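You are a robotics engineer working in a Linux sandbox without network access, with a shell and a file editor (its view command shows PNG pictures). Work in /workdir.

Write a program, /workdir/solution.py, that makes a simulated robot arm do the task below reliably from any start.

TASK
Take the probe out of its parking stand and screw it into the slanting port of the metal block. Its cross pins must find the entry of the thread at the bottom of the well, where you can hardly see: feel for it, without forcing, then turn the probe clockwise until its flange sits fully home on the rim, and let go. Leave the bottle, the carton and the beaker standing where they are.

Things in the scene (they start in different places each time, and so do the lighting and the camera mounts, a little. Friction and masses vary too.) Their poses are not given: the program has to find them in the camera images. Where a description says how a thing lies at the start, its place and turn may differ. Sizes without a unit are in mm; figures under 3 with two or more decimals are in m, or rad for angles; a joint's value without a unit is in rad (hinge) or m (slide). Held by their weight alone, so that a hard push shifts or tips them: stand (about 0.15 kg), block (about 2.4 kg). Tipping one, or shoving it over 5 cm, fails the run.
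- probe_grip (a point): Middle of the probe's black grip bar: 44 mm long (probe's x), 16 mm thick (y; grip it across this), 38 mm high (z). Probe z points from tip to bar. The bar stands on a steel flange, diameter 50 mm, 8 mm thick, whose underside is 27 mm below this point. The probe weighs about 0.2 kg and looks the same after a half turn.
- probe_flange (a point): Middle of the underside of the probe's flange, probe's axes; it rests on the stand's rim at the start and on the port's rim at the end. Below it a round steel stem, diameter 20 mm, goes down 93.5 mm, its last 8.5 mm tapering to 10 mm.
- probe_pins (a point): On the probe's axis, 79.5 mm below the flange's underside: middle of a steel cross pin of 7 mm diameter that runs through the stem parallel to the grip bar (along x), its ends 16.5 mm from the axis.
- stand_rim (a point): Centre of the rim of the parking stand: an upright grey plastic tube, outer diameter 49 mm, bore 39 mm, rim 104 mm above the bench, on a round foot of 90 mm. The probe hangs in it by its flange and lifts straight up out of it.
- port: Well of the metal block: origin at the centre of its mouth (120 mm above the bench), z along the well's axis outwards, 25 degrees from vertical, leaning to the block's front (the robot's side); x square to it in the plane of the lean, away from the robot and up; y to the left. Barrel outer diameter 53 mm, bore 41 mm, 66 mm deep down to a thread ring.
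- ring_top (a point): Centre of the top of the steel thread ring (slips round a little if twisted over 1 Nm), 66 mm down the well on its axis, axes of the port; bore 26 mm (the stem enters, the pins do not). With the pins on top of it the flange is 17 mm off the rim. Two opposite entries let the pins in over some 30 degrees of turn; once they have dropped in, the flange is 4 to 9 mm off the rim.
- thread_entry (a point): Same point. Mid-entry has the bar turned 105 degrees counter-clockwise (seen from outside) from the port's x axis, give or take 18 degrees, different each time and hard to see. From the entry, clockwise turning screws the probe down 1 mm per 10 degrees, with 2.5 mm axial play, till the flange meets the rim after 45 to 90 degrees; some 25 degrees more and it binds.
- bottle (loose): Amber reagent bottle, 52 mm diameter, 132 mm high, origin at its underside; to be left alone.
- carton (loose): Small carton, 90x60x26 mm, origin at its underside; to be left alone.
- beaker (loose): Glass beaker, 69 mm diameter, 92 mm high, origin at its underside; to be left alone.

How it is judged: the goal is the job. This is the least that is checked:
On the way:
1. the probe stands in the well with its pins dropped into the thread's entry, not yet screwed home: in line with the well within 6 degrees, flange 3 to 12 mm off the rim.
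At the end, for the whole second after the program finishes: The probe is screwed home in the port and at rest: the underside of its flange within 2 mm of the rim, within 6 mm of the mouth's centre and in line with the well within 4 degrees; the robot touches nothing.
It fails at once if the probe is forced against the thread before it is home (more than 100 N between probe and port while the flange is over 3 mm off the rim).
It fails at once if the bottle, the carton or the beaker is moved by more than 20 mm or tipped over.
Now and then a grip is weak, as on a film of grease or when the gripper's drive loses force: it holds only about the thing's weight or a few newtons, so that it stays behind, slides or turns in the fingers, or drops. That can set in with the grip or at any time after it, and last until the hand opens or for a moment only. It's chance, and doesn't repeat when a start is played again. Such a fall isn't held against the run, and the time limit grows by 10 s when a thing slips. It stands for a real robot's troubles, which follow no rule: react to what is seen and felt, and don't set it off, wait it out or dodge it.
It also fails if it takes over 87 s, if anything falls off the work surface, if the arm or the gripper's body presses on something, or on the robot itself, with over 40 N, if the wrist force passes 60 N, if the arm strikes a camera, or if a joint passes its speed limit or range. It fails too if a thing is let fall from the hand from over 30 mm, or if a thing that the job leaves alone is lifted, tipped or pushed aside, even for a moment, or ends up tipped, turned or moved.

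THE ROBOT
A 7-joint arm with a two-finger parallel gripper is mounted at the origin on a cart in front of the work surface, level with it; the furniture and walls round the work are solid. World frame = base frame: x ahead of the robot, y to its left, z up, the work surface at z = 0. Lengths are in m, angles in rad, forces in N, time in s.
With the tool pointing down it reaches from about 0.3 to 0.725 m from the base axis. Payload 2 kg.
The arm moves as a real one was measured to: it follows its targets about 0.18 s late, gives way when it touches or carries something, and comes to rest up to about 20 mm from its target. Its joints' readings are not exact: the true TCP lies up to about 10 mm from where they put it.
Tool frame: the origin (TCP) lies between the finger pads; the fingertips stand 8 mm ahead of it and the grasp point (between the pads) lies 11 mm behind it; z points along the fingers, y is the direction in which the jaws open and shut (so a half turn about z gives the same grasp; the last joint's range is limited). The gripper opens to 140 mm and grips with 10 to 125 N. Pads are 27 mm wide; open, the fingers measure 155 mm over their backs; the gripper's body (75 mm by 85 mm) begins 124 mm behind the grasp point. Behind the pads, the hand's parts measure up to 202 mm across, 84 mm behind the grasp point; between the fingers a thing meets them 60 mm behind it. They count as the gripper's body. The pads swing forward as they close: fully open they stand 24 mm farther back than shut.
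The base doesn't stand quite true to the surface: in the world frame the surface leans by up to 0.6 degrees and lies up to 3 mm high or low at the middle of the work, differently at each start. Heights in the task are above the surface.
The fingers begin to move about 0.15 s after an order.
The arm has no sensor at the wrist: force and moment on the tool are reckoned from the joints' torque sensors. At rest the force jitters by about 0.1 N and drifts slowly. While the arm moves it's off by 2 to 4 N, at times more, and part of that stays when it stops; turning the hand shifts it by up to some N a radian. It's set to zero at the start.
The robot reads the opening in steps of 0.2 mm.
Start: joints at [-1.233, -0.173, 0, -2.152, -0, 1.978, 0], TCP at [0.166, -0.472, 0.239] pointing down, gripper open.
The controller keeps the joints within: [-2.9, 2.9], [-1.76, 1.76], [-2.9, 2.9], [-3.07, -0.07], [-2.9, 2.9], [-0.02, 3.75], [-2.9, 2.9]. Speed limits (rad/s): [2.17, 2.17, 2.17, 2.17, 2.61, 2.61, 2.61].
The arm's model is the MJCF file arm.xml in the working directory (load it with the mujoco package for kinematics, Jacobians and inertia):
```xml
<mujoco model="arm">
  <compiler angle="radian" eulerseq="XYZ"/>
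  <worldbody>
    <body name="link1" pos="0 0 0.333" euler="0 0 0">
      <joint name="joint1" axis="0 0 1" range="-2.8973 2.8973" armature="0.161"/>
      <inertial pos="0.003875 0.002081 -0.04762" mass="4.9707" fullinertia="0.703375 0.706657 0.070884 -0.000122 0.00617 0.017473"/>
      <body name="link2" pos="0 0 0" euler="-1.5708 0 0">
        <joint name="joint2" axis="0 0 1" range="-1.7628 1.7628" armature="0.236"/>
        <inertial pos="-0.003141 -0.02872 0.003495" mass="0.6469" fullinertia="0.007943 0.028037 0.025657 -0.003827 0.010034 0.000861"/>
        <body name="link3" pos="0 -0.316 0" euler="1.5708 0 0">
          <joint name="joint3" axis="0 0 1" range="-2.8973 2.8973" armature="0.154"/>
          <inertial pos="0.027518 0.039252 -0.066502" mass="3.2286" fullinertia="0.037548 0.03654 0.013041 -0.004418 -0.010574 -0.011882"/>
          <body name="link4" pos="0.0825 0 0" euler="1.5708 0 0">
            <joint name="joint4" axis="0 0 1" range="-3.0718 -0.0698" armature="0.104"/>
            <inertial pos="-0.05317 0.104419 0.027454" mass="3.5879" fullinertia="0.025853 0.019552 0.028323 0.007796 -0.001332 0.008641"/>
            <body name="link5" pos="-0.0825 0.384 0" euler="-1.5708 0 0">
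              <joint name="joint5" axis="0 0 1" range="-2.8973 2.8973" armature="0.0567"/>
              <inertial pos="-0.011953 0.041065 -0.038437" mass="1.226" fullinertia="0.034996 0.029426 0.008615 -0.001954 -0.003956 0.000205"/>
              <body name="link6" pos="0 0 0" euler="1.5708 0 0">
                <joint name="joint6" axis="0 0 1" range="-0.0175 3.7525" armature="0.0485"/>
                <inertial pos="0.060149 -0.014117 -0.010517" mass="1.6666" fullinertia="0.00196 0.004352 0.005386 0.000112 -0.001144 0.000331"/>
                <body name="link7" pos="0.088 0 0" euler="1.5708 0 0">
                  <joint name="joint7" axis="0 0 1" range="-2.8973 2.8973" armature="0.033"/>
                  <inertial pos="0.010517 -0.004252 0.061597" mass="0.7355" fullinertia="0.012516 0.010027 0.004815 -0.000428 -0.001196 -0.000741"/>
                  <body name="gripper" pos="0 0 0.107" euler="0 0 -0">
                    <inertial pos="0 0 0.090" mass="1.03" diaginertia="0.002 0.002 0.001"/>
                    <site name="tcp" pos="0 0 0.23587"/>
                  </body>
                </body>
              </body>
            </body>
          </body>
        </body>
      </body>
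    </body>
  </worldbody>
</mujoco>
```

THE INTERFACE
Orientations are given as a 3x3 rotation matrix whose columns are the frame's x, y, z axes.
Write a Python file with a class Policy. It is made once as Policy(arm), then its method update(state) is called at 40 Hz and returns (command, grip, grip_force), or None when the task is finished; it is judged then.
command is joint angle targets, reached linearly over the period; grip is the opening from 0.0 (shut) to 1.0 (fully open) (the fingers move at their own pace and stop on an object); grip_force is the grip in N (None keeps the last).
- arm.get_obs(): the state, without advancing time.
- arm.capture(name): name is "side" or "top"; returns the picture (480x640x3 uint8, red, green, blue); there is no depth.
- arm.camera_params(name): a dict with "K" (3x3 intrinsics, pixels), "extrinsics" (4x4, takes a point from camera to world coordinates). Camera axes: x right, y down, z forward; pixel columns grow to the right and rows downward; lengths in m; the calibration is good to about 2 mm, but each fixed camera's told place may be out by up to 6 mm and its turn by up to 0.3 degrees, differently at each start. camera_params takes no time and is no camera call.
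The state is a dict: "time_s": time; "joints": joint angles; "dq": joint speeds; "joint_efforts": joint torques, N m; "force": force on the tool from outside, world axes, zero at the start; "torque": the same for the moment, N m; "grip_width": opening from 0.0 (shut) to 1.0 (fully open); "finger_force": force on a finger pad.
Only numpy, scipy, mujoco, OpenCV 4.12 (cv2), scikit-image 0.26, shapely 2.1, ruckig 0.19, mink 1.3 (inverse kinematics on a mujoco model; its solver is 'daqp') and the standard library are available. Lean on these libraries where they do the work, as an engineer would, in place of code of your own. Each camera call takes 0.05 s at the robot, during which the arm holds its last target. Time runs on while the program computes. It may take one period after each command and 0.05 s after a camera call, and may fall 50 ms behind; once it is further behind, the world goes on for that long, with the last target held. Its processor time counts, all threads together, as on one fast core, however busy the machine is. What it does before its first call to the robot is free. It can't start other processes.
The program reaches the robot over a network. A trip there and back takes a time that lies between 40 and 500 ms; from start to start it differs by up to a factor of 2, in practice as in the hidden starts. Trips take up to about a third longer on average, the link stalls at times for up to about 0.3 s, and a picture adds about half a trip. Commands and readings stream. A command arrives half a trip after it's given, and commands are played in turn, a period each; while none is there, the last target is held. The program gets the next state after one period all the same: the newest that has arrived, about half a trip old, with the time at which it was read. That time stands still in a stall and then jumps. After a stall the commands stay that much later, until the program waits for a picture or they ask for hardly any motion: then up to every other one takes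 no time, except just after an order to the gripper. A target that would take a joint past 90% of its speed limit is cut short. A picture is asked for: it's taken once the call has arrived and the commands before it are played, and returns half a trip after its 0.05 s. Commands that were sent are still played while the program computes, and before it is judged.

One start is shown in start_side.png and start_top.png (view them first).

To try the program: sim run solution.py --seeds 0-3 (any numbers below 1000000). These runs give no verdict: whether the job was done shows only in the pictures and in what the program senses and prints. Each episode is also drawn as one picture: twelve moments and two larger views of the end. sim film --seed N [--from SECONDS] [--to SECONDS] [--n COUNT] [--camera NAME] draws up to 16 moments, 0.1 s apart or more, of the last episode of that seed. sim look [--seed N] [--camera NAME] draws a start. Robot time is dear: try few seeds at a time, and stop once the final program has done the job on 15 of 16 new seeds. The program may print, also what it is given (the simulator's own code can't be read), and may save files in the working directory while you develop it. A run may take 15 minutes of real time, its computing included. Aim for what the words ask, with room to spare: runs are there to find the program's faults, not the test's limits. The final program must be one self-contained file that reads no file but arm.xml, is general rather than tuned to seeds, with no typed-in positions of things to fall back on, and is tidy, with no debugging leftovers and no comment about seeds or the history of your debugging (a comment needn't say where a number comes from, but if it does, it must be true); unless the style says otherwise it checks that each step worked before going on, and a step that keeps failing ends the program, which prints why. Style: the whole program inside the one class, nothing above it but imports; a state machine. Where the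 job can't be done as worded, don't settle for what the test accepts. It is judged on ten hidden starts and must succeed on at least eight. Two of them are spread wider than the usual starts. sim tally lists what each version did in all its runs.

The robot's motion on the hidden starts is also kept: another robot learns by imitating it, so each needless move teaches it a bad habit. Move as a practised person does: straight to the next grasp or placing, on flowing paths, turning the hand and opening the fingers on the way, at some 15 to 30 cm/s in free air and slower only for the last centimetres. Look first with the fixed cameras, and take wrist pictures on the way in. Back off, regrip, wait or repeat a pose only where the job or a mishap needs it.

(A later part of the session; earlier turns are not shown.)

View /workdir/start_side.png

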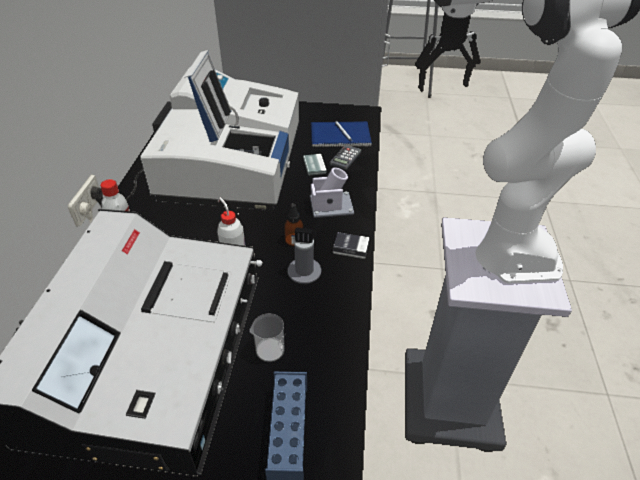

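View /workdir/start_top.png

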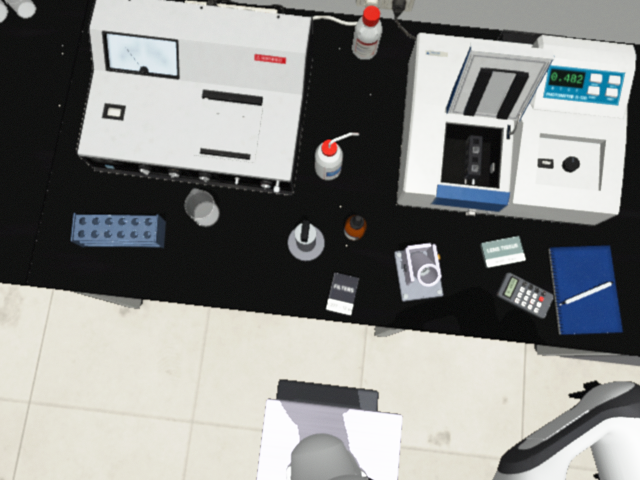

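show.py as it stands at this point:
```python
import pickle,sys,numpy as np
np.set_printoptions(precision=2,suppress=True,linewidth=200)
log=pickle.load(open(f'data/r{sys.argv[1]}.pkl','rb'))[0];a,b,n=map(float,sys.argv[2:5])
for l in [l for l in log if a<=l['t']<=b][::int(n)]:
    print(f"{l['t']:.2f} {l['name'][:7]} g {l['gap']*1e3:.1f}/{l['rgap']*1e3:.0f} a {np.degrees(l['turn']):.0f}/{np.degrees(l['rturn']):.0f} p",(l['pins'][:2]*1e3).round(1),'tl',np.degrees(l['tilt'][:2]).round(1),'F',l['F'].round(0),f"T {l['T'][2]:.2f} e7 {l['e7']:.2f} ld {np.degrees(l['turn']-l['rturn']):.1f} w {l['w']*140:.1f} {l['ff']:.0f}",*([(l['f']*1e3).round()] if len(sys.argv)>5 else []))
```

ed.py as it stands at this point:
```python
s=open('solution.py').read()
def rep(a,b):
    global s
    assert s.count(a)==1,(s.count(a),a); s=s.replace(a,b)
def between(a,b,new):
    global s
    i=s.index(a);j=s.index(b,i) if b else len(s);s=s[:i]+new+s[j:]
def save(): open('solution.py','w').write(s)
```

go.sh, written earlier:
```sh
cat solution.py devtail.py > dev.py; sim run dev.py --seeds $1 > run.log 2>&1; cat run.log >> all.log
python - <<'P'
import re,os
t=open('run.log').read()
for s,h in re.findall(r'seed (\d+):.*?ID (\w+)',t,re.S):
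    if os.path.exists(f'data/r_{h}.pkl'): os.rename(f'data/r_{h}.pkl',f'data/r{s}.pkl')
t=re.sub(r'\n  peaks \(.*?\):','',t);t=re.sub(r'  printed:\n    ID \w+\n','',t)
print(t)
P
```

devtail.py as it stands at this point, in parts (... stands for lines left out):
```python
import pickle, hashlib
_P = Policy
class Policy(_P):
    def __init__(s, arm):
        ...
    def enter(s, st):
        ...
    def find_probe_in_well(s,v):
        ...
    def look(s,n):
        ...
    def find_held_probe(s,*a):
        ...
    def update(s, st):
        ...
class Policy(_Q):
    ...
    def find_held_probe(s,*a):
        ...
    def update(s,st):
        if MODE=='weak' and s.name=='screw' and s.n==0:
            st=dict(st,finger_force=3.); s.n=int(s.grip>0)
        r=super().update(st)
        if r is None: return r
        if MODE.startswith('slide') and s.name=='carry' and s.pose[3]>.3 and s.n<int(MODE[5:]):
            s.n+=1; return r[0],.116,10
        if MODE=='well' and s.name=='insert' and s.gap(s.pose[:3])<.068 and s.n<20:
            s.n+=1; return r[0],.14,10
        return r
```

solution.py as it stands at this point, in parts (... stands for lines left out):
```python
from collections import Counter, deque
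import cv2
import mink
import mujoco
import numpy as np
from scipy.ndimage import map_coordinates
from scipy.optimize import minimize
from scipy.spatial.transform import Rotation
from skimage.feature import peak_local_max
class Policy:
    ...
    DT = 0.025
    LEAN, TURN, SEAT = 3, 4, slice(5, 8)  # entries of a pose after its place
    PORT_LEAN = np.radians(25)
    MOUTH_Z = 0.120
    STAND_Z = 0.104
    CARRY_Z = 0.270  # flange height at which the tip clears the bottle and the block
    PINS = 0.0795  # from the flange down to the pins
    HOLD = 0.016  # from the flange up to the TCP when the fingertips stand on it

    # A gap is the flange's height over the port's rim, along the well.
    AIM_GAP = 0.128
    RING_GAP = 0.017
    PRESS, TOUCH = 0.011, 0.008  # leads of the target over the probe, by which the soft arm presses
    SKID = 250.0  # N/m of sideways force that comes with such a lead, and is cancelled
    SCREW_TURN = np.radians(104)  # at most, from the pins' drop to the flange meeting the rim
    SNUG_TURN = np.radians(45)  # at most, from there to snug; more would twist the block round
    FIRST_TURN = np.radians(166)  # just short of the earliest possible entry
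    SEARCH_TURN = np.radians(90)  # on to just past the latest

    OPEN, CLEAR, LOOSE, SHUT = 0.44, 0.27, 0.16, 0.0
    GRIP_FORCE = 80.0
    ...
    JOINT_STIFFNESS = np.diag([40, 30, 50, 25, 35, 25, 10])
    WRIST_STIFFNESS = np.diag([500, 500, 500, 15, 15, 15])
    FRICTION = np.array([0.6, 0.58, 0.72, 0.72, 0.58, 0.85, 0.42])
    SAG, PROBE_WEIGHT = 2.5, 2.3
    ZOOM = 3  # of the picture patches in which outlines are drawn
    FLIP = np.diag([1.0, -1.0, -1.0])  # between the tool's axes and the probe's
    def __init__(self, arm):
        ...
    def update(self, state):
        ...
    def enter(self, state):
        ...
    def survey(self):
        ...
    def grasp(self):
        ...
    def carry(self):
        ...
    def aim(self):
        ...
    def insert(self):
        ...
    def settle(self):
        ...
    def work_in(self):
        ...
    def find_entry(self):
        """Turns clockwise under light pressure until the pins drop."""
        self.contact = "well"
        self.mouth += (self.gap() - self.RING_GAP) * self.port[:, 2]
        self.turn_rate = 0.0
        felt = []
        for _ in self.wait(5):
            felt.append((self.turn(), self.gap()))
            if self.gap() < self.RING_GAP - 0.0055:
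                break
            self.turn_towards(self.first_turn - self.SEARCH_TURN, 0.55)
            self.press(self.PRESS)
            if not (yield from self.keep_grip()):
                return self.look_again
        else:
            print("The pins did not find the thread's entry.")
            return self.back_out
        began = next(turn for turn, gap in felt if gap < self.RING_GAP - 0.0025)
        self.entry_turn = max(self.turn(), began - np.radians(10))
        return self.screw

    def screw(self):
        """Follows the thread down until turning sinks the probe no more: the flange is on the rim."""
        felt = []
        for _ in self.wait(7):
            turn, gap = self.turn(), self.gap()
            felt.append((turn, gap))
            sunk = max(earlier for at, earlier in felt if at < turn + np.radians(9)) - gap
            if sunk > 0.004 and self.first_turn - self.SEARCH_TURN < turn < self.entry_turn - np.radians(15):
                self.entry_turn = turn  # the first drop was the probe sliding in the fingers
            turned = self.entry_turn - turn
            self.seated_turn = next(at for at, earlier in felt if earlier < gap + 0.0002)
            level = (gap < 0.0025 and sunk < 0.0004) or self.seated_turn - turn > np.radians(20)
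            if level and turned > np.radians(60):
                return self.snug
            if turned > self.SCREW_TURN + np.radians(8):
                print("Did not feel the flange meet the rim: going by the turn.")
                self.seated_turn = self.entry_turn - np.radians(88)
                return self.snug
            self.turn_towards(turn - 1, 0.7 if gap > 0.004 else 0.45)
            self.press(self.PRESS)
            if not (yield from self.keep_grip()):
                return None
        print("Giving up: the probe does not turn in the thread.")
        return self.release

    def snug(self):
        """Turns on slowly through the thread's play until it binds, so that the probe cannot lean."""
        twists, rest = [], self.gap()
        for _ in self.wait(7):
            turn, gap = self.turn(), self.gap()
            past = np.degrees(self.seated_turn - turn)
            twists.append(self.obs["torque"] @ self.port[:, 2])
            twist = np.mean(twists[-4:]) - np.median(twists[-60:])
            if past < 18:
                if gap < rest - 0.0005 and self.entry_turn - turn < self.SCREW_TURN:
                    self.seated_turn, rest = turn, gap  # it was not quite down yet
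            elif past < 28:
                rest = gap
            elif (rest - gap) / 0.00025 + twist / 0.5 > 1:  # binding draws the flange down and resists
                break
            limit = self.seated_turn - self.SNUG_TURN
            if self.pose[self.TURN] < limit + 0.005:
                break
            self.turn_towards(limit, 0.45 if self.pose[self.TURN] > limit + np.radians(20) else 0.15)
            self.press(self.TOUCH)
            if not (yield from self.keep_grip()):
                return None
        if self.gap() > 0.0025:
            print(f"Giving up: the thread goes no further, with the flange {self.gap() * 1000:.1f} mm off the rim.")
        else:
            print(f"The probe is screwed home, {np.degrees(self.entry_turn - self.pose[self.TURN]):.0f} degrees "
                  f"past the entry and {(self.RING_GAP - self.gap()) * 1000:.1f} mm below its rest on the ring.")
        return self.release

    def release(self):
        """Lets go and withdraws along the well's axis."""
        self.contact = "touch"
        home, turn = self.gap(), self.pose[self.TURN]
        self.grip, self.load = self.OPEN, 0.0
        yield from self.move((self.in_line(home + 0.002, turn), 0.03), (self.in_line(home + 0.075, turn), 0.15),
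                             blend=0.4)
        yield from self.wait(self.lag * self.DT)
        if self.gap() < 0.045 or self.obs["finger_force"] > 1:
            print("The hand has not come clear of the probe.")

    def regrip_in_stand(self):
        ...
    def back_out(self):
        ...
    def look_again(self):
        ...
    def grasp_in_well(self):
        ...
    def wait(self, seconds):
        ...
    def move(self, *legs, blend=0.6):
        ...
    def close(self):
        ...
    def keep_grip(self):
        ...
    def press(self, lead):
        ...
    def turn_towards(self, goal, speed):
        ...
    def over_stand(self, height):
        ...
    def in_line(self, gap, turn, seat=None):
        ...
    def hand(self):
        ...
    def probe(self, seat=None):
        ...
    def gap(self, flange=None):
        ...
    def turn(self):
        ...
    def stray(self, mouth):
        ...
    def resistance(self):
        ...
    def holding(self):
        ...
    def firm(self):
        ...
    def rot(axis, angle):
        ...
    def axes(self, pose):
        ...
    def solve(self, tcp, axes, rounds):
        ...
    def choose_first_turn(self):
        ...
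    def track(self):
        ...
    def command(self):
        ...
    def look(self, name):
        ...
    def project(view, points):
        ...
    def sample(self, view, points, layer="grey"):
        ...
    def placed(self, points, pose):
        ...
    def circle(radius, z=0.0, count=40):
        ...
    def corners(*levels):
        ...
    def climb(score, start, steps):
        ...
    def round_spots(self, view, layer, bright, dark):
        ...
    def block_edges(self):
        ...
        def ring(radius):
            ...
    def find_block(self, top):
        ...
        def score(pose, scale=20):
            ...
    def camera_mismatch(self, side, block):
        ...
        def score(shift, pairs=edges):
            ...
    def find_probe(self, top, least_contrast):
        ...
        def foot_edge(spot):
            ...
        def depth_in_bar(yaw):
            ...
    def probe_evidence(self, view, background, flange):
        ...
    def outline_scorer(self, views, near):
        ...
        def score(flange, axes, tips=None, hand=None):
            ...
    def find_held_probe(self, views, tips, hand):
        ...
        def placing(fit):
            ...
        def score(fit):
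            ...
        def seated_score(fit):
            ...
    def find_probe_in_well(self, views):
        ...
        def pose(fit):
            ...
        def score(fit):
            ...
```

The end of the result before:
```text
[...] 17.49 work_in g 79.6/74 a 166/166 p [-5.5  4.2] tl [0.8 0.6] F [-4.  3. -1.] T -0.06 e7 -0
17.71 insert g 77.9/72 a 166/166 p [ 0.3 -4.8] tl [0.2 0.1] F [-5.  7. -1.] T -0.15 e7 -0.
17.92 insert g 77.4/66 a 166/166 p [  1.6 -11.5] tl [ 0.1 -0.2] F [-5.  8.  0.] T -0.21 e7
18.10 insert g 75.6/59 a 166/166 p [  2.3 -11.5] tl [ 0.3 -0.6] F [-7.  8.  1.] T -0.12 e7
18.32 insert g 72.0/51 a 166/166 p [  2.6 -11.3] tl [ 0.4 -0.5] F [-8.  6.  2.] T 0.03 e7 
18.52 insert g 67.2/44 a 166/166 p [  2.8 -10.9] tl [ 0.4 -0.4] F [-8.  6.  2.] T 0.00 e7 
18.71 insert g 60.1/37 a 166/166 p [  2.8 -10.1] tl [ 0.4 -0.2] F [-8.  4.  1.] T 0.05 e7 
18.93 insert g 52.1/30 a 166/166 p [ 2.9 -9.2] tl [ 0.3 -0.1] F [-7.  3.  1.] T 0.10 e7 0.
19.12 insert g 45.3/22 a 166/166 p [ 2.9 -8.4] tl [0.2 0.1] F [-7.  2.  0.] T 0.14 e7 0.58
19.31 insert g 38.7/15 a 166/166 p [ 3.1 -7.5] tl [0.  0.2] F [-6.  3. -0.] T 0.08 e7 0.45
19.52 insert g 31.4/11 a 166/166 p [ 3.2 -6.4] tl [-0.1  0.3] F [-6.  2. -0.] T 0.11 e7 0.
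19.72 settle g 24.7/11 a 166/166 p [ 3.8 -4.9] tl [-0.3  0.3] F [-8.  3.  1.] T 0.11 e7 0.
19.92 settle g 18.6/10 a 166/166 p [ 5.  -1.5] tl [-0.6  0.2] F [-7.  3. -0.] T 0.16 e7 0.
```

```bash
cd /workdir; grep -n "dbg\|drawn\|seed" solution.py; sim run solution.py --seeds 100-115 > final.log; grep -v "drawn\|printed" final.log | sed 's/peaks (.*limit)://'; sim film --seed 100 --from 99 --n 1 --camera side; sim film --seed 100 --from 24 --n 1 --camera side
```

```text
53:    ZOOM = 3  # of the picture patches in which outlines are drawn
seed 100: ran (25.67 s, 0.57 s of it while the program computed)
   {'wrist_N': 10.62, 'joint_speed': 0.34}
    The probe is screwed home, 128 degrees past the entry and 16.5 mm below its rest on the ring.
seed 101: ran (25.72 s, 0.57 s of it while the program computed)
   {'wrist_N': 13.6, 'joint_speed': 0.44}
    The probe is screwed home, 128 degrees past the entry and 16.5 mm below its rest on the ring.
seed 102: ran (25.03 s, 0.56 s of it while the program computed)
   {'wrist_N': 14.45, 'joint_speed': 0.39}
    The probe is screwed home, 125 degrees past the entry and 16.8 mm below its rest on the ring.
seed 103: ran (24.54 s, 0.58 s of it while the program computed)
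   {'wrist_N': 10.96, 'joint_speed': 0.45}
    The probe is screwed home, 129 degrees past the entry and 16.9 mm below its rest on the ring.
seed 104: ran (24.82 s, 0.58 s of it while the program computed)
   {'wrist_N': 15.2, 'joint_speed': 0.61}
    The probe is screwed home, 131 degrees past the entry and 16.6 mm below its rest on the ring.
seed 105: ran (24.25 s, 0.58 s of it while the program computed)
   {'wrist_N': 17.25, 'joint_speed': 0.58}
    The probe is screwed home, 111 degrees past the entry and 16.9 mm below its rest on the ring.
seed 106: ran (24.29 s, 0.61 s of it while the program computed)
   {'wrist_N': 12.55, 'joint_speed': 0.32}
    The probe is screwed home, 135 degrees past the entry and 16.9 mm below its rest on the ring.
seed 107: ran (25.17 s, 0.58 s of it while the program computed)
   {'wrist_N': 12.81, 'joint_speed': 0.54}
    The probe is screwed home, 125 degrees past the entry and 16.6 mm below its rest on the ring.
seed 108: ran (25.97 s, 0.55 s of it while the program computed)
   {'wrist_N': 13.69, 'joint_speed': 0.34}
    The probe is screwed home, 111 degrees past the entry and 16.7 mm below its rest on the ring.
seed 109: ran (23.87 s, 0.53 s of it while the program computed)
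   {'wrist_N': 16.08, 'joint_speed': 0.39}
    The probe is screwed home, 127 degrees past the entry and 16.3 mm below its rest on the ring.
seed 110: ran (23.93 s, 0.59 s of it while the program computed)
   {'wrist_N': 11.98, 'joint_speed': 0.43}
    The probe is screwed home, 130 degrees past the entry and 16.6 mm below its rest on the ring.
seed 111: ran (24.86 s, 0.59 s of it while the program computed)
   {'wrist_N': 12.75, 'joint_speed': 0.54}
    The probe is screwed home, 134 degrees past the entry and 16.5 mm below its rest on the ring.
seed 112: ran (25.69 s, 0.57 s of it while the program computed)
   {'wrist_N': 13.07, 'joint_speed': 0.37}
    The probe is screwed home, 124 degrees past the entry and 16.2 mm below its rest on the ring.
seed 113: ran (26.6 s, 0.61 s of it while the program computed)
   {'wrist_N': 16.19, 'joint_speed': 0.43}
    The probe is screwed home, 138 degrees past the entry and 16.8 mm below its rest on the ring.
seed 114: ran (24.08 s, 0.61 s of it while the program computed)
   {'wrist_N': 12.33, 'joint_speed': 0.4}
    The grip is weak: gripping anew.
    Did not feel the flange meet the rim: going by the turn.
    The probe is screwed home, 126 degrees past the entry and 21.5 mm below its rest on the ring.
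seed 115: ran (23.03 s, 0.56 s of it while the program computed)
   {'wrist_N': 14.42, 'joint_speed': 0.49}
    The probe is screwed home, 120 degrees past the entry and 16.5 mm below its rest on the ring.
16 run
picture: /workdir/pics/part_2_100.png
picture: /workdir/pics/part_3_100.png
```

```bash
cd /workdir; python - <<'E'
import re,cv2,numpy as np
F=re.findall(r'seed (\d+) drawn, picture: (\S+)',open('final.log').read());o=[];t=[]
for s,f in F:
    a=cv2.imread(f);im=cv2.resize(a[795:1000,850:975],None,fx=3.6,fy=3.6,interpolation=cv2.INTER_CUBIC);im=(255*(im/255)**.75).astype(np.uint8);cv2.putText(im,s,(3,25),0,.9,(0,255,255),2);o.append(im)
    im=a[810:1010,110:520].copy();cv2.putText(im,s,(3,25),0,.7,(0,0,255),2);t.append(im)
    if s=='114':cv2.imwrite('pics/f114.png',a)
for k in(0,1):cv2.imwrite(f'pics/end{k}.png',np.vstack([np.hstack(o[k*8+i:k*8+i+4]) for i in(0,4)]))
cv2.imwrite('pics/tops.png',np.vstack([np.hstack(t[i:i+4]) for i in range(0,16,4)]))
E
```

View /workdir/pics/end0.png

View /workdir/pics/end1.png

View /workdir/pics/f114.png

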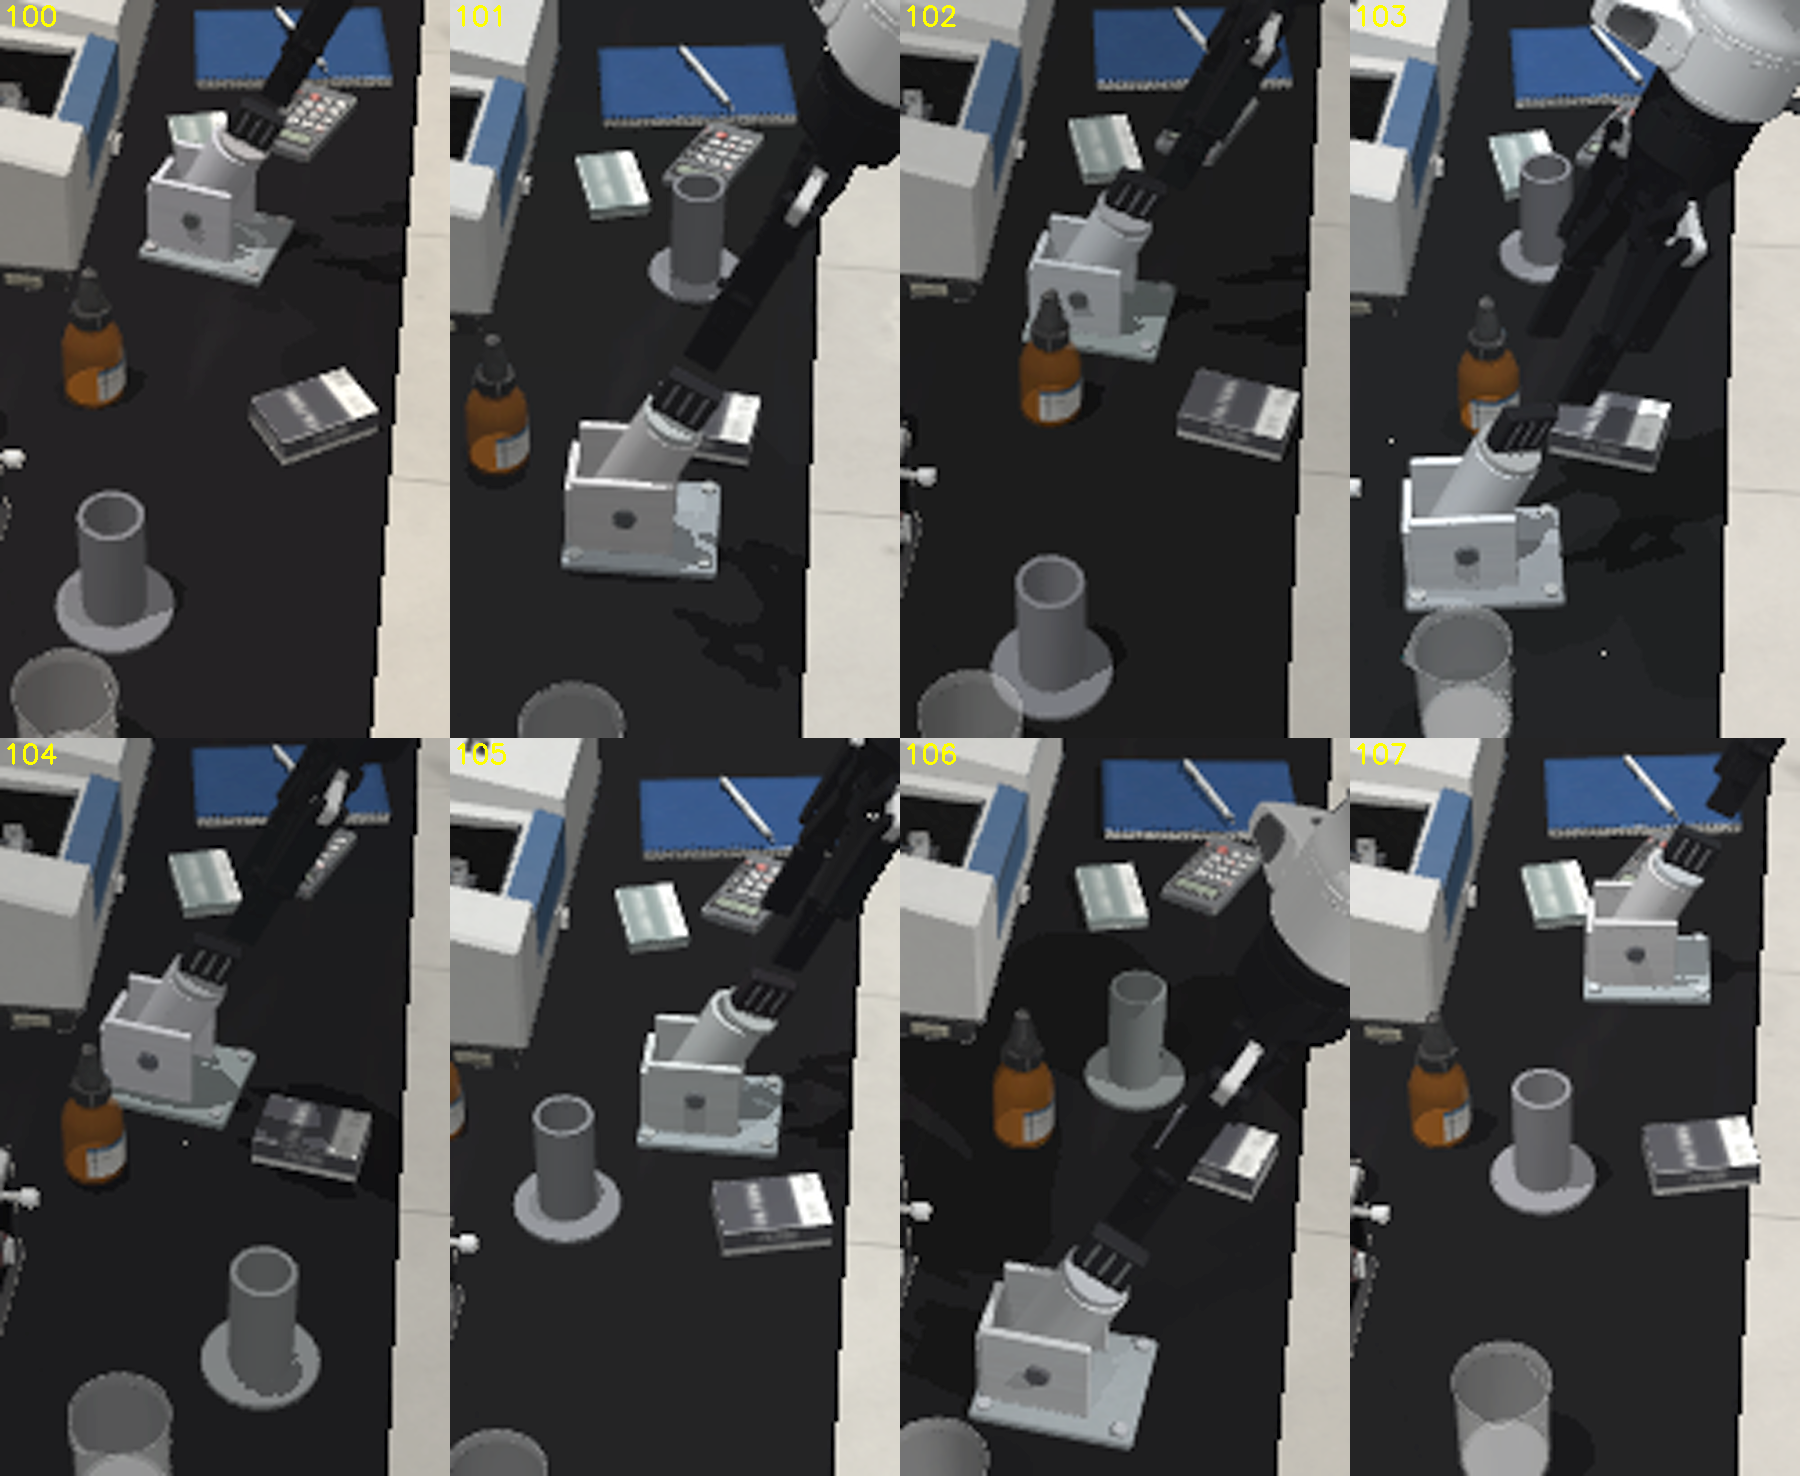

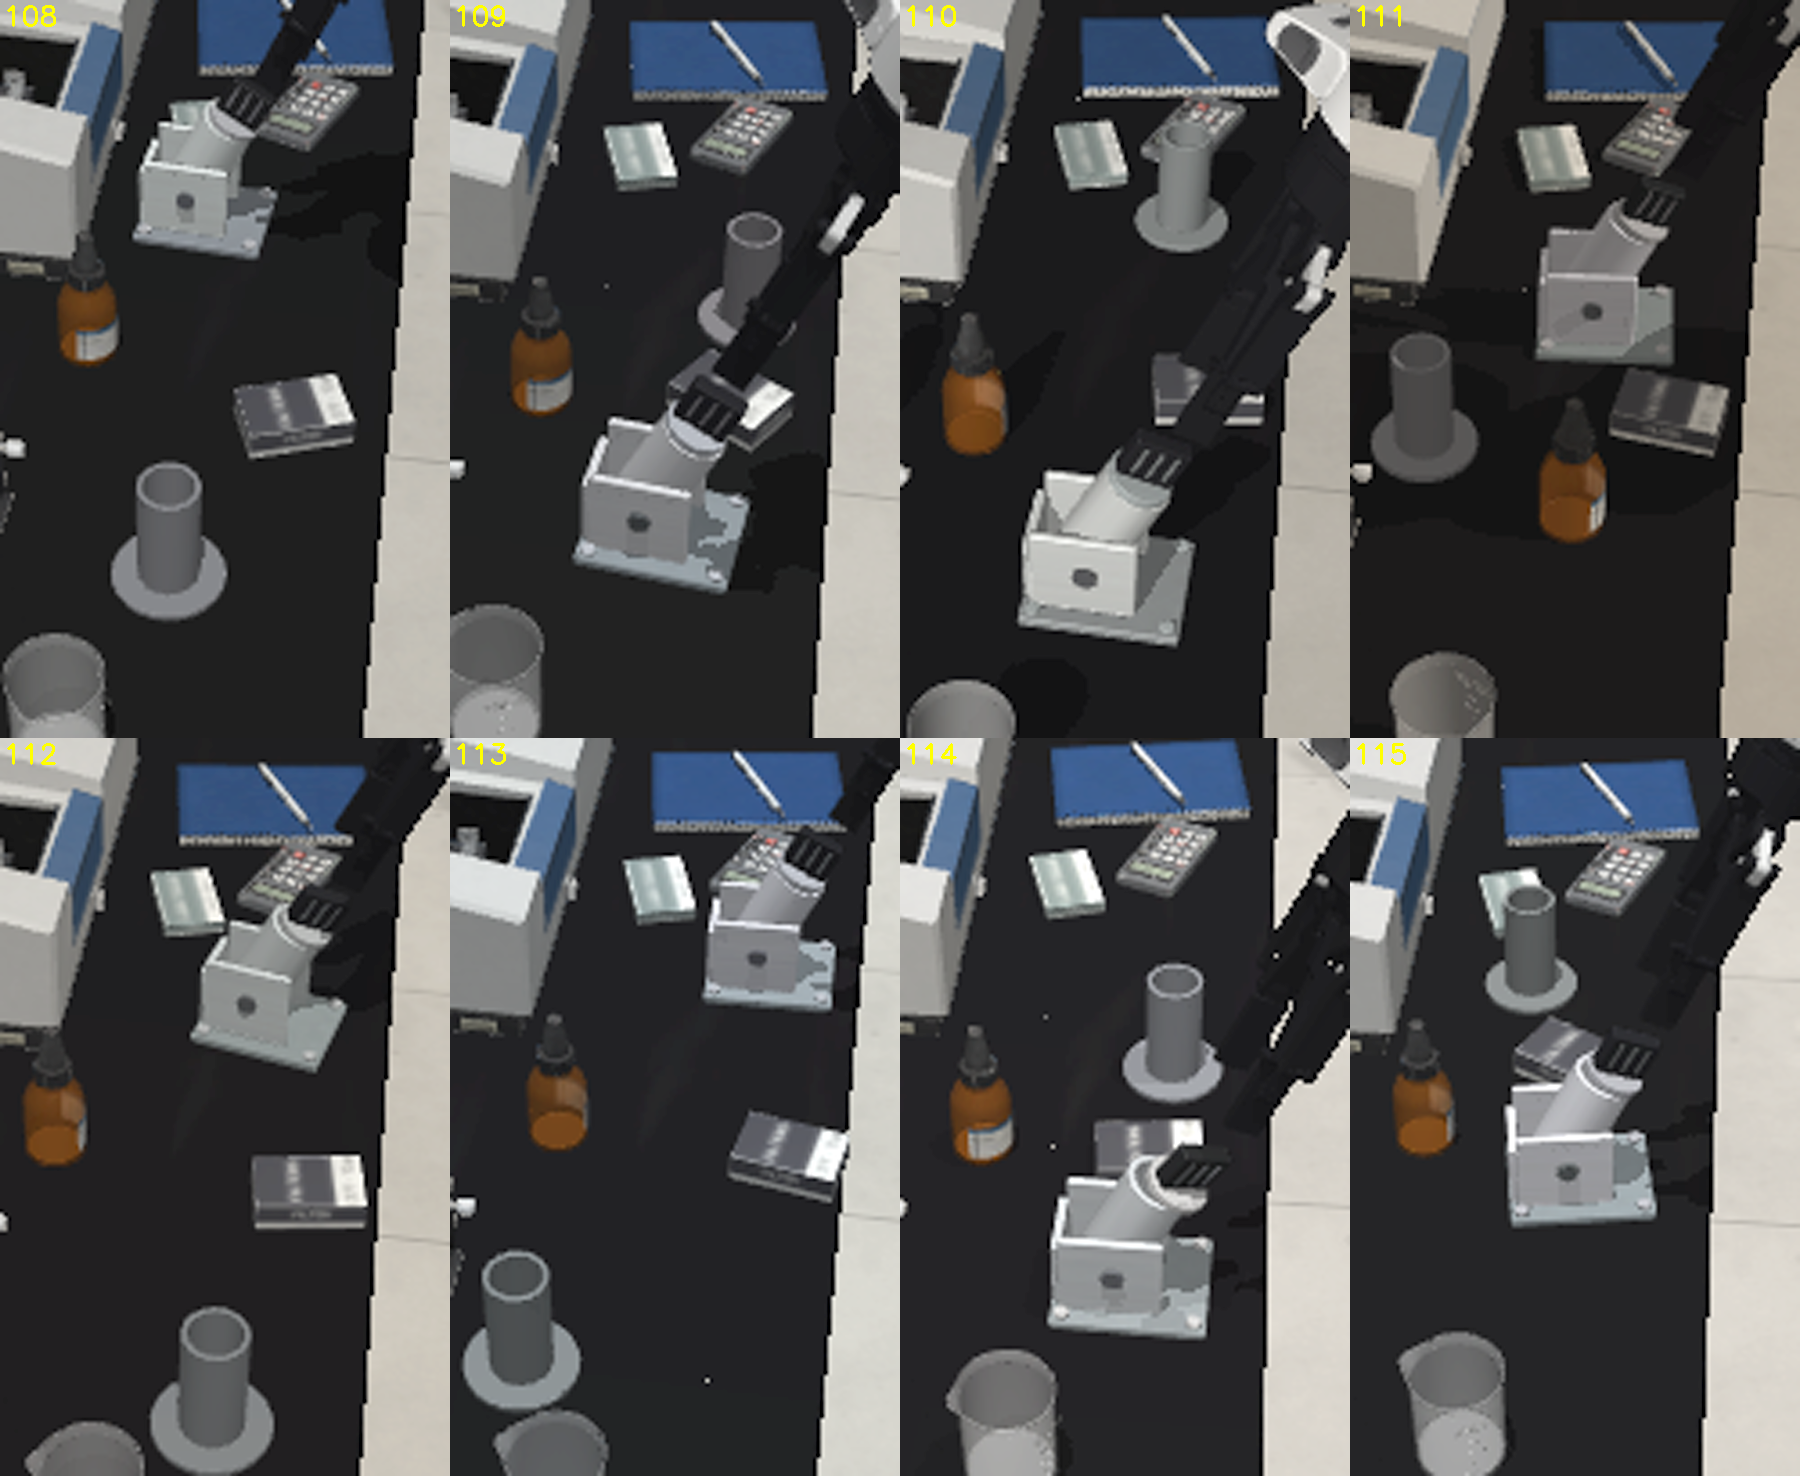

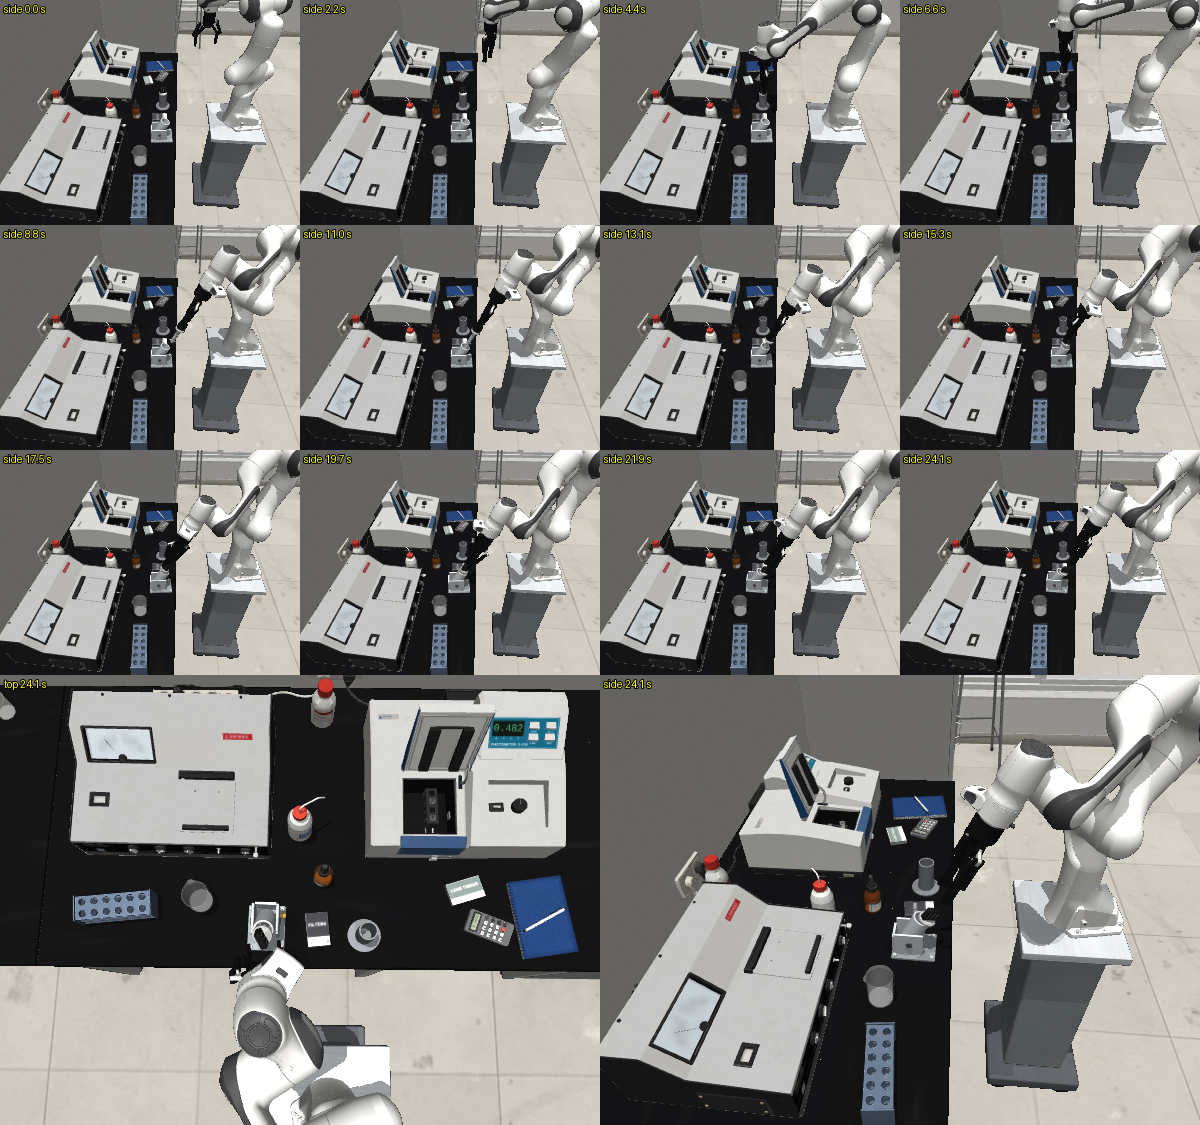

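```bash
cd /workdir; sh go.sh 105; python show.py 105 17 22 6 | cut -c1-85; python seat.py 105
```

View /workdir/pics/end.png

```text
seed 105: ran (26.12 s, 0.6 s of it while the program computed) {'wrist_N': 16.78, 'joint_speed': 0.58}
    The probe is screwed home, 132 degrees past the entry and 17.3 mm below its rest on the ring.
    grasp@1.1 carry@6.0 aim@8.8 (fit [-4.  0.  0.] h 5 lag 24) insert@10.0 settle@14.0 find_entry@14.5 (ring 18.0) screw@16.7 (drop 124) snug@19.4 release@21.6 (gap -0.3 turn -1 tilt 0.5 lat [8.6 1.6]) end@23.4
seed 105 drawn, picture: /workdir/pics/film_91_105.png
1 run

17.02 screw g 7.7/-2 a 113/86 p [1.6 4.4] tl [ 1.1 -0.3] F [-2. -0.  7.] T -0.43 e7 -
17.18 screw g 7.4/-3 a 108/80 p [1.3 4.5] tl [ 1.2 -0.3] F [-1. -1.  5.] T -0.27 e7 0
17.32 screw g 7.0/-4 a 104/74 p [1.8 4.6] tl [ 1.2 -0.2] F [-2. -1.  4.] T -0.25 e7 0
17.48 screw g 6.0/-4 a 98/68 p [4.3 4.4] tl [ 0.8 -0.1] F [-5.  1. 10.] T -0.56 e7 -0
17.62 screw g 5.3/-5 a 92/62 p [5.  4.1] tl [ 0.6 -0. ] F [-5.  1. 13.] T -0.57 e7 -0
17.75 screw g 4.8/-6 a 87/56 p [5.5 4. ] tl [0.5 0. ] F [-4.  1. 13.] T -0.43 e7 -0.0
17.91 screw g 4.2/-6 a 81/50 p [6.  3.9] tl [0.3 0.1] F [-3.  1. 13.] T -0.10 e7 0.31
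18.05 screw g 3.6/-7 a 75/46 p [6.  3.8] tl [0.2 0.1] F [-3. -1. 12.] T -0.03 e7 0.42
18.22 screw g 2.9/-8 a 69/42 p [6.5 3.7] tl [0.1 0.1] F [-3. -2. 13.] T 0.07 e7 0.50 
18.38 screw g 2.2/-8 a 62/38 p [6.6 3.7] tl [-0.   0.2] F [-3. -2. 13.] T 0.29 e7 0.6
18.48 screw g 1.8/-9 a 58/34 p [6.8 3.7] tl [-0.1  0.2] F [-3. -3. 13.] T 0.34 e7 0.7
18.68 screw g 1.0/-9 a 51/30 p [7.1 3.5] tl [-0.2  0.3] F [ 0. -2. 13.] T 0.45 e7 0.8
18.82 screw g 0.6/-10 a 46/26 p [7.  3.2] tl [-0.3  0.3] F [-0. -2. 13.] T 0.44 e7 0.
18.96 screw g 0.2/-10 a 42/22 p [7.1 3. ] tl [-0.3  0.4] F [-0. -1. 12.] T 0.30 e7 0.
19.10 screw g -0.2/-11 a 39/19 p [7.2 2.8] tl [-0.4  0.4] F [-1. -2. 12.] T 0.30 e7 0
19.27 screw g -0.4/-11 a 34/15 p [7.4 2.9] tl [-0.4  0.4] F [-1. -3. 14.] T 0.47 e7 0
19.43 snug g -0.4/-11 a 30/11 p [7.6 2.6] tl [-0.5  0.4] F [-0. -3. 15.] T 0.72 e7 1.
19.56 snug g -0.5/-9 a 27/9 p [8.  2.1] tl [-0.5  0.4] F [-2. -4. 16.] T 0.89 e7 1.31
19.72 snug g -0.5/-9 a 23/8 p [8.7 1.6] tl [-0.5  0.4] F [-2. -4. 16.] T 0.93 e7 1.34
19.86 snug g -0.5/-9 a 19/7 p [9.1 1.3] tl [-0.6  0.4] F [-2. -3. 16.] T 0.78 e7 1.19
19.99 snug g -0.5/-9 a 16/5 p [9.1 1.1] tl [-0.6  0.4] F [-2. -2. 16.] T 0.54 e7 0.93
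20.17 snug g -0.4/-8 a 12/4 p [8.5 1.2] tl [-0.4  0.3] F [-1. -4. 10.] T 0.59 e7 0.96
20.32 snug g -0.4/-8 a 10/3 p [8.5 1.5] tl [-0.3  0.2] F [-1. -4.  8.] T 0.73 e7 1.14
20.48 snug g -0.3/-8 a 8/1 p [8.4 1.5] tl [-0.2  0.1] F [-1. -3.  8.] T 0.71 e7 1.19 
20.62 snug g -0.3/-8 a 7/0 p [8.4 1.6] tl [-0.  0.] F [-1. -4.  8.] T 0.82 e7 1.29 ld
20.77 snug g -0.3/-8 a 5/-1 p [8.4 1.8] tl [ 0.1 -0.1] F [-2. -4. 10.] T 0.92 e7 1.35
20.93 snug g -0.3/-8 a 4/-3 p [8.3 2. ] tl [ 0.2 -0.2] F [-2. -4. 10.] T 0.93 e7 1.35
21.05 snug g -0.3/-8 a 3/-4 p [8.3 2. ] tl [ 0.2 -0.2] F [-3. -4. 11.] T 0.98 e7 1.39
21.21 snug g -0.3/-8 a 2/-5 p [8.2 2. ] tl [ 0.3 -0.2] F [-3. -4. 11.] T 1.10 e7 1.52
21.36 snug g -0.3/-8 a 1/-6 p [8.4 2. ] tl [ 0.3 -0.3] F [-3. -4. 11.] T 1.08 e7 1.56
21.52 snug g -0.3/-8 a -1/-8 p [8.4 2. ] tl [ 0.4 -0.3] F [-3. -5. 13.] T 1.13 e7 1.5
21.67 release g -0.3/-8 a -2/-8 p [8.3 2. ] tl [ 0.4 -0.3] F [-2. -4. 12.] T 1.11 e7 
21.81 release g -0.3/-7 a -3/-8 p [8.3 2. ] tl [ 0.4 -0.3] F [-2. -4. 12.] T 1.04 e7 
21.97 release g -0.3/-3 a -4/-8 p [8.3 2.1] tl [ 0.4 -0.3] F [-2. -4. 12.] T 1.08 e7 
105 block moved [ 3.2 -0.6  0.6] drop->rim 87 past 43 gap -0.4->-0.3 dT 0.28
```

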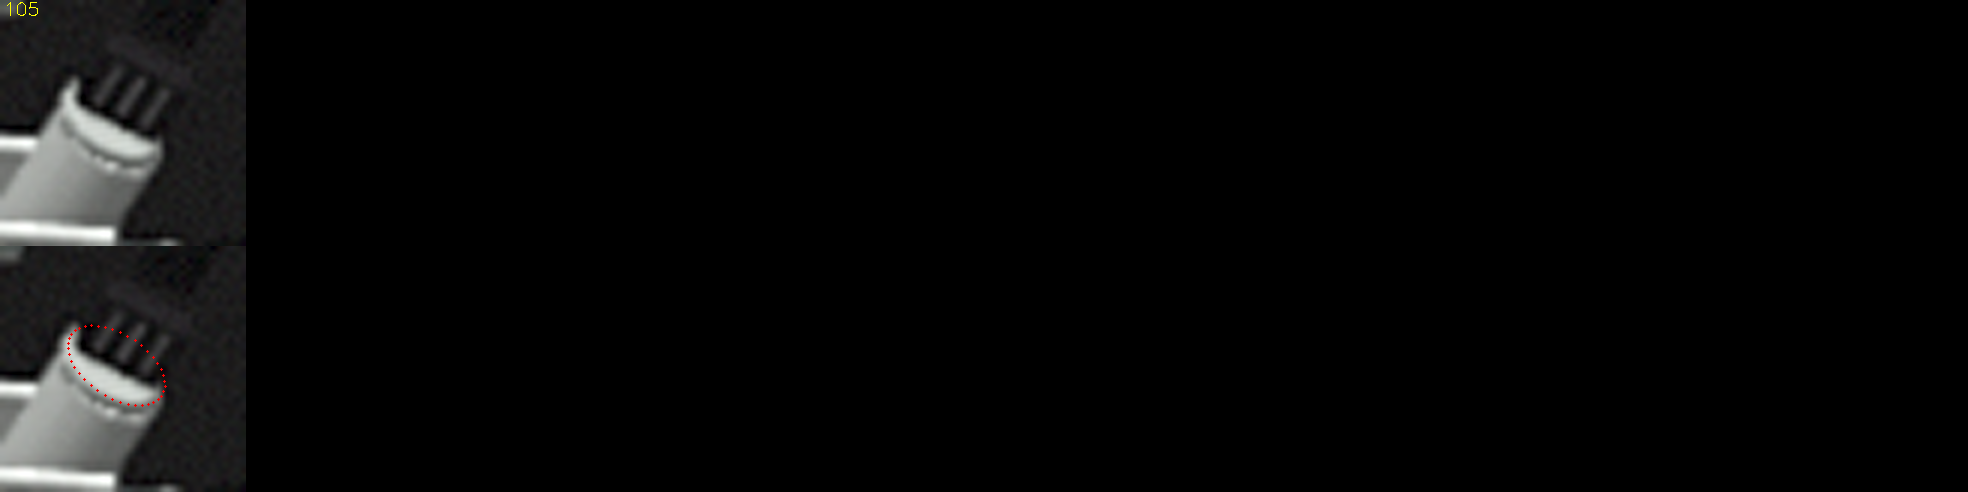

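```bash
cd /workdir; python - <<'E'
from ed import *
between("    SCREW_TURN =","\n    OPEN,",'''    FIRST_TURN = np.radians(166)  # of the bar as it goes in: just short of the earliest entry
    SEARCH_TURN = np.radians(90)  # from there to just past the latest entry
    RIM_TURNS = np.radians([98, 150])  # from there to the flange meeting the rim, soonest and latest
    SNUG_TURN = np.radians(45)  # at most, from the rim to snug; more would twist the block round
''')
between("        felt = []\n        for _ in self.wait(5)","    def release",'''        for _ in self.wait(5):
            if self.gap() < self.RING_GAP - 0.0055:
                return self.screw
            self.turn_towards(self.first_turn - self.SEARCH_TURN, 0.55)
            self.press(self.PRESS)
            if not (yield from self.keep_grip()):
                return self.look_again
        print("The pins did not find the thread's entry.")
        return self.back_out

    def screw(self):
        """Follows the thread down until turning sinks the probe no more: the flange is on the rim."""
        soonest, latest = self.first_turn - self.RIM_TURNS
        felt = []
        for _ in self.wait(8):
            turn, gap = self.turn(), self.gap()
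            felt = felt + [(turn, gap)] if self.firm() else [(turn, gap)]
            level_for = next(at for at, earlier in felt if earlier < gap + 0.00045) - turn
            if turn < soonest and level_for > np.radians(9 if gap < 0.0025 else 22):
                if gap > 0.01:
                    print("The pins are not in the thread.")
                    return self.back_out
                self.seated_turn = min(soonest, next(at for at, earlier in felt if earlier < gap + 0.0002))
                return self.snug
            if turn < latest - np.radians(8):
                print("Did not feel the flange meet the rim: going by the turn.")
                self.seated_turn = (soonest + latest) / 2
                return self.snug
            self.turn_towards(turn - 1, 0.7 if gap > 0.004 else 0.45)
            self.press(self.PRESS)
            if not (yield from self.keep_grip()):
                return None
        print("Giving up: the probe does not turn in the thread.")
        return self.release

    def snug(self):
        """Turns on slowly through the thread's play until it binds, so that the probe cannot lean."""
        rest, steady = self.gap(), True
        for _ in self.wait(7):
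            turn, gap = self.turn(), self.gap()
            past = np.degrees(self.seated_turn - turn)
            steady = steady and self.firm()  # after a slip the hand's depth says nothing of the probe's
            if past < 18:
                if steady and gap < rest - 0.0005 and turn > self.first_turn - self.RIM_TURNS[1]:
                    self.seated_turn, rest = turn, gap  # it was not quite down yet
            elif past < 28:
                rest = gap
            elif steady and gap < rest - 0.0003:  # binding draws the flange flat onto the rim
                break
            limit = self.seated_turn - self.SNUG_TURN
            if self.pose[self.TURN] < limit + 0.005:
                break
            self.turn_towards(limit, 0.45 if self.pose[self.TURN] > limit + np.radians(20) else 0.17)
            self.press(self.TOUCH)
            if not (yield from self.keep_grip()):
                return None
        if self.gap() > 0.0025:
            print(f"Giving up: the thread goes no further, with the flange {self.gap() * 1000:.1f} mm off the rim.")
        else:
            print(f"The probe is screwed home: {(self.RING_GAP - self.gap()) * 1000:.1f} mm down from the ring, "
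                  f"{np.degrees(self.seated_turn - self.pose[self.TURN]):.0f} degrees past meeting the rim.")
        return self.release

''')
save()
t=open('devtail.py').read();t=t.replace("MODE=='weak' and s.name=='screw' and s.n==0","MODE.startswith('weak') and s.name in('find_entry','screw','snug') and np.degrees(s.turn()-s.half_turn)<int(MODE[4:]) and s.n==0");open('devtail.py','w').write(t)
E
grep -n "entry_turn\|SCREW_TURN" solution.py; (sh go.sh 114 weak170; sh go.sh 114 weak50; sh go.sh 108 weak125; sh go.sh 14 well) | grep -v "drawn\|^$\|run$"; python seat.py 114 108 14
```

View /workdir/pics/end.png

```text
seed 114: ran (25.62 s, 0.55 s of it while the program computed) {'wrist_N': 14.63, 'joint_speed': 0.4}
    The grip is weak: gripping anew.
    The probe is screwed home: 17.1 mm down from the ring, 40 degrees past meeting the rim.
    grasp@0.8 carry@4.9 aim@8.7 (fit [-4.  0.  0.] h 1 lag 18) insert@9.6 settle@13.7 find_entry@13.9 (ring 18.6) <WEAK 14.0> <ok 14.3> <WEAK 14.9> <ok 15.4> screw@17.2 (drop 118) snug@19.6 release@21.9 (gap -0.1 turn -6 tilt 0.1 lat [8.4 5. ]) end@23.5
seed 114: ran (27.01 s, 0.54 s of it while the program computed) {'wrist_N': 13.44, 'joint_speed': 0.4}
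    The grip is weak: gripping anew.
    The grip is weak: gripping anew.
    The probe is screwed home: 17.2 mm down from the ring, 45 degrees past meeting the rim.
    grasp@0.8 carry@4.9 aim@8.7 (fit [-4.  0.  0.] h 1 lag 18) insert@9.6 settle@13.7 find_entry@13.9 (ring 18.6) screw@16.0 (drop 117) <WEAK 17.8> <ok 18.1> <WEAK 18.7> <ok 19.1> snug@20.0 <WEAK 20.9> <ok 21.3> <WEAK 21.9> <ok 22.3> release@23.3 (gap -0.2 turn -10 tilt 0.2 lat [15.5  3.9]) end@24.9
seed 108: ran (26.88 s, 0.59 s of it while the program computed) {'wrist_N': 13.69, 'joint_speed': 0.34}
    The grip is weak: gripping anew.
    Giving up: the thread goes no further, with the flange 3.1 mm off the rim.
    grasp@0.9 carry@6.3 aim@9.8 (fit [16.  0.  0.] h 6 lag 22) insert@11.0 settle@15.0 find_entry@15.4 (ring 15.7) <WEAK 17.4> <ok 17.6> <WEAK 18.3> screw@18.8 (drop 99) <ok 18.8> snug@21.5 release@22.8 (gap 3.1 turn -3 tilt 0.1 lat [15.9 -0.7]) end@24.5
seed 14: ran (39.64 s, 1.14 s of it while the program computed) {'wrist_N': 19.86, 'joint_speed': 0.45}
    The probe slipped out of the hand.
    WELL [0.44343976 0.20081767 0.12837462 0.61142199 2.98468263 0.
     0.         0.        ]
    The probe is screwed home: 16.9 mm down from the ring, 45 degrees past meeting the rim.
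    grasp@1.1 carry@5.4 aim@9.2 (fit [4. 0. 0.] h 3 lag 26) insert@10.4 <WEAK 13.3> settle@13.8 look_again@13.8 <ok 13.8> grasp_in_well@15.4 <WEAK 19.3> back_out@19.8 <ok 19.8> <WEAK 22.2> <ok 22.3> aim@23.2 (fit [-2.  0.  0.] h 3 lag 26) insert@24.5 settle@28.5 find_entry@28.9 (ring 19.6) screw@30.6 (drop 135) snug@33.1 release@35.2 (gap 0.1 turn 15 tilt 0.2 lat [2.8 1.5]) end@37.0
114 block moved [ 3.2  1.5 -0.2] drop->rim 86 past 45 gap 0.3->-0.3 dT 0.19
108 block moved [ 0.4 -0.5  0.8] drop->rim 63 past 43 gap 3.1->3.0 dT 0.11
14 block moved [ 0.3  0.1 -0.4] drop->rim 81 past 43 gap 0.4->0.0 dT 0.18
```

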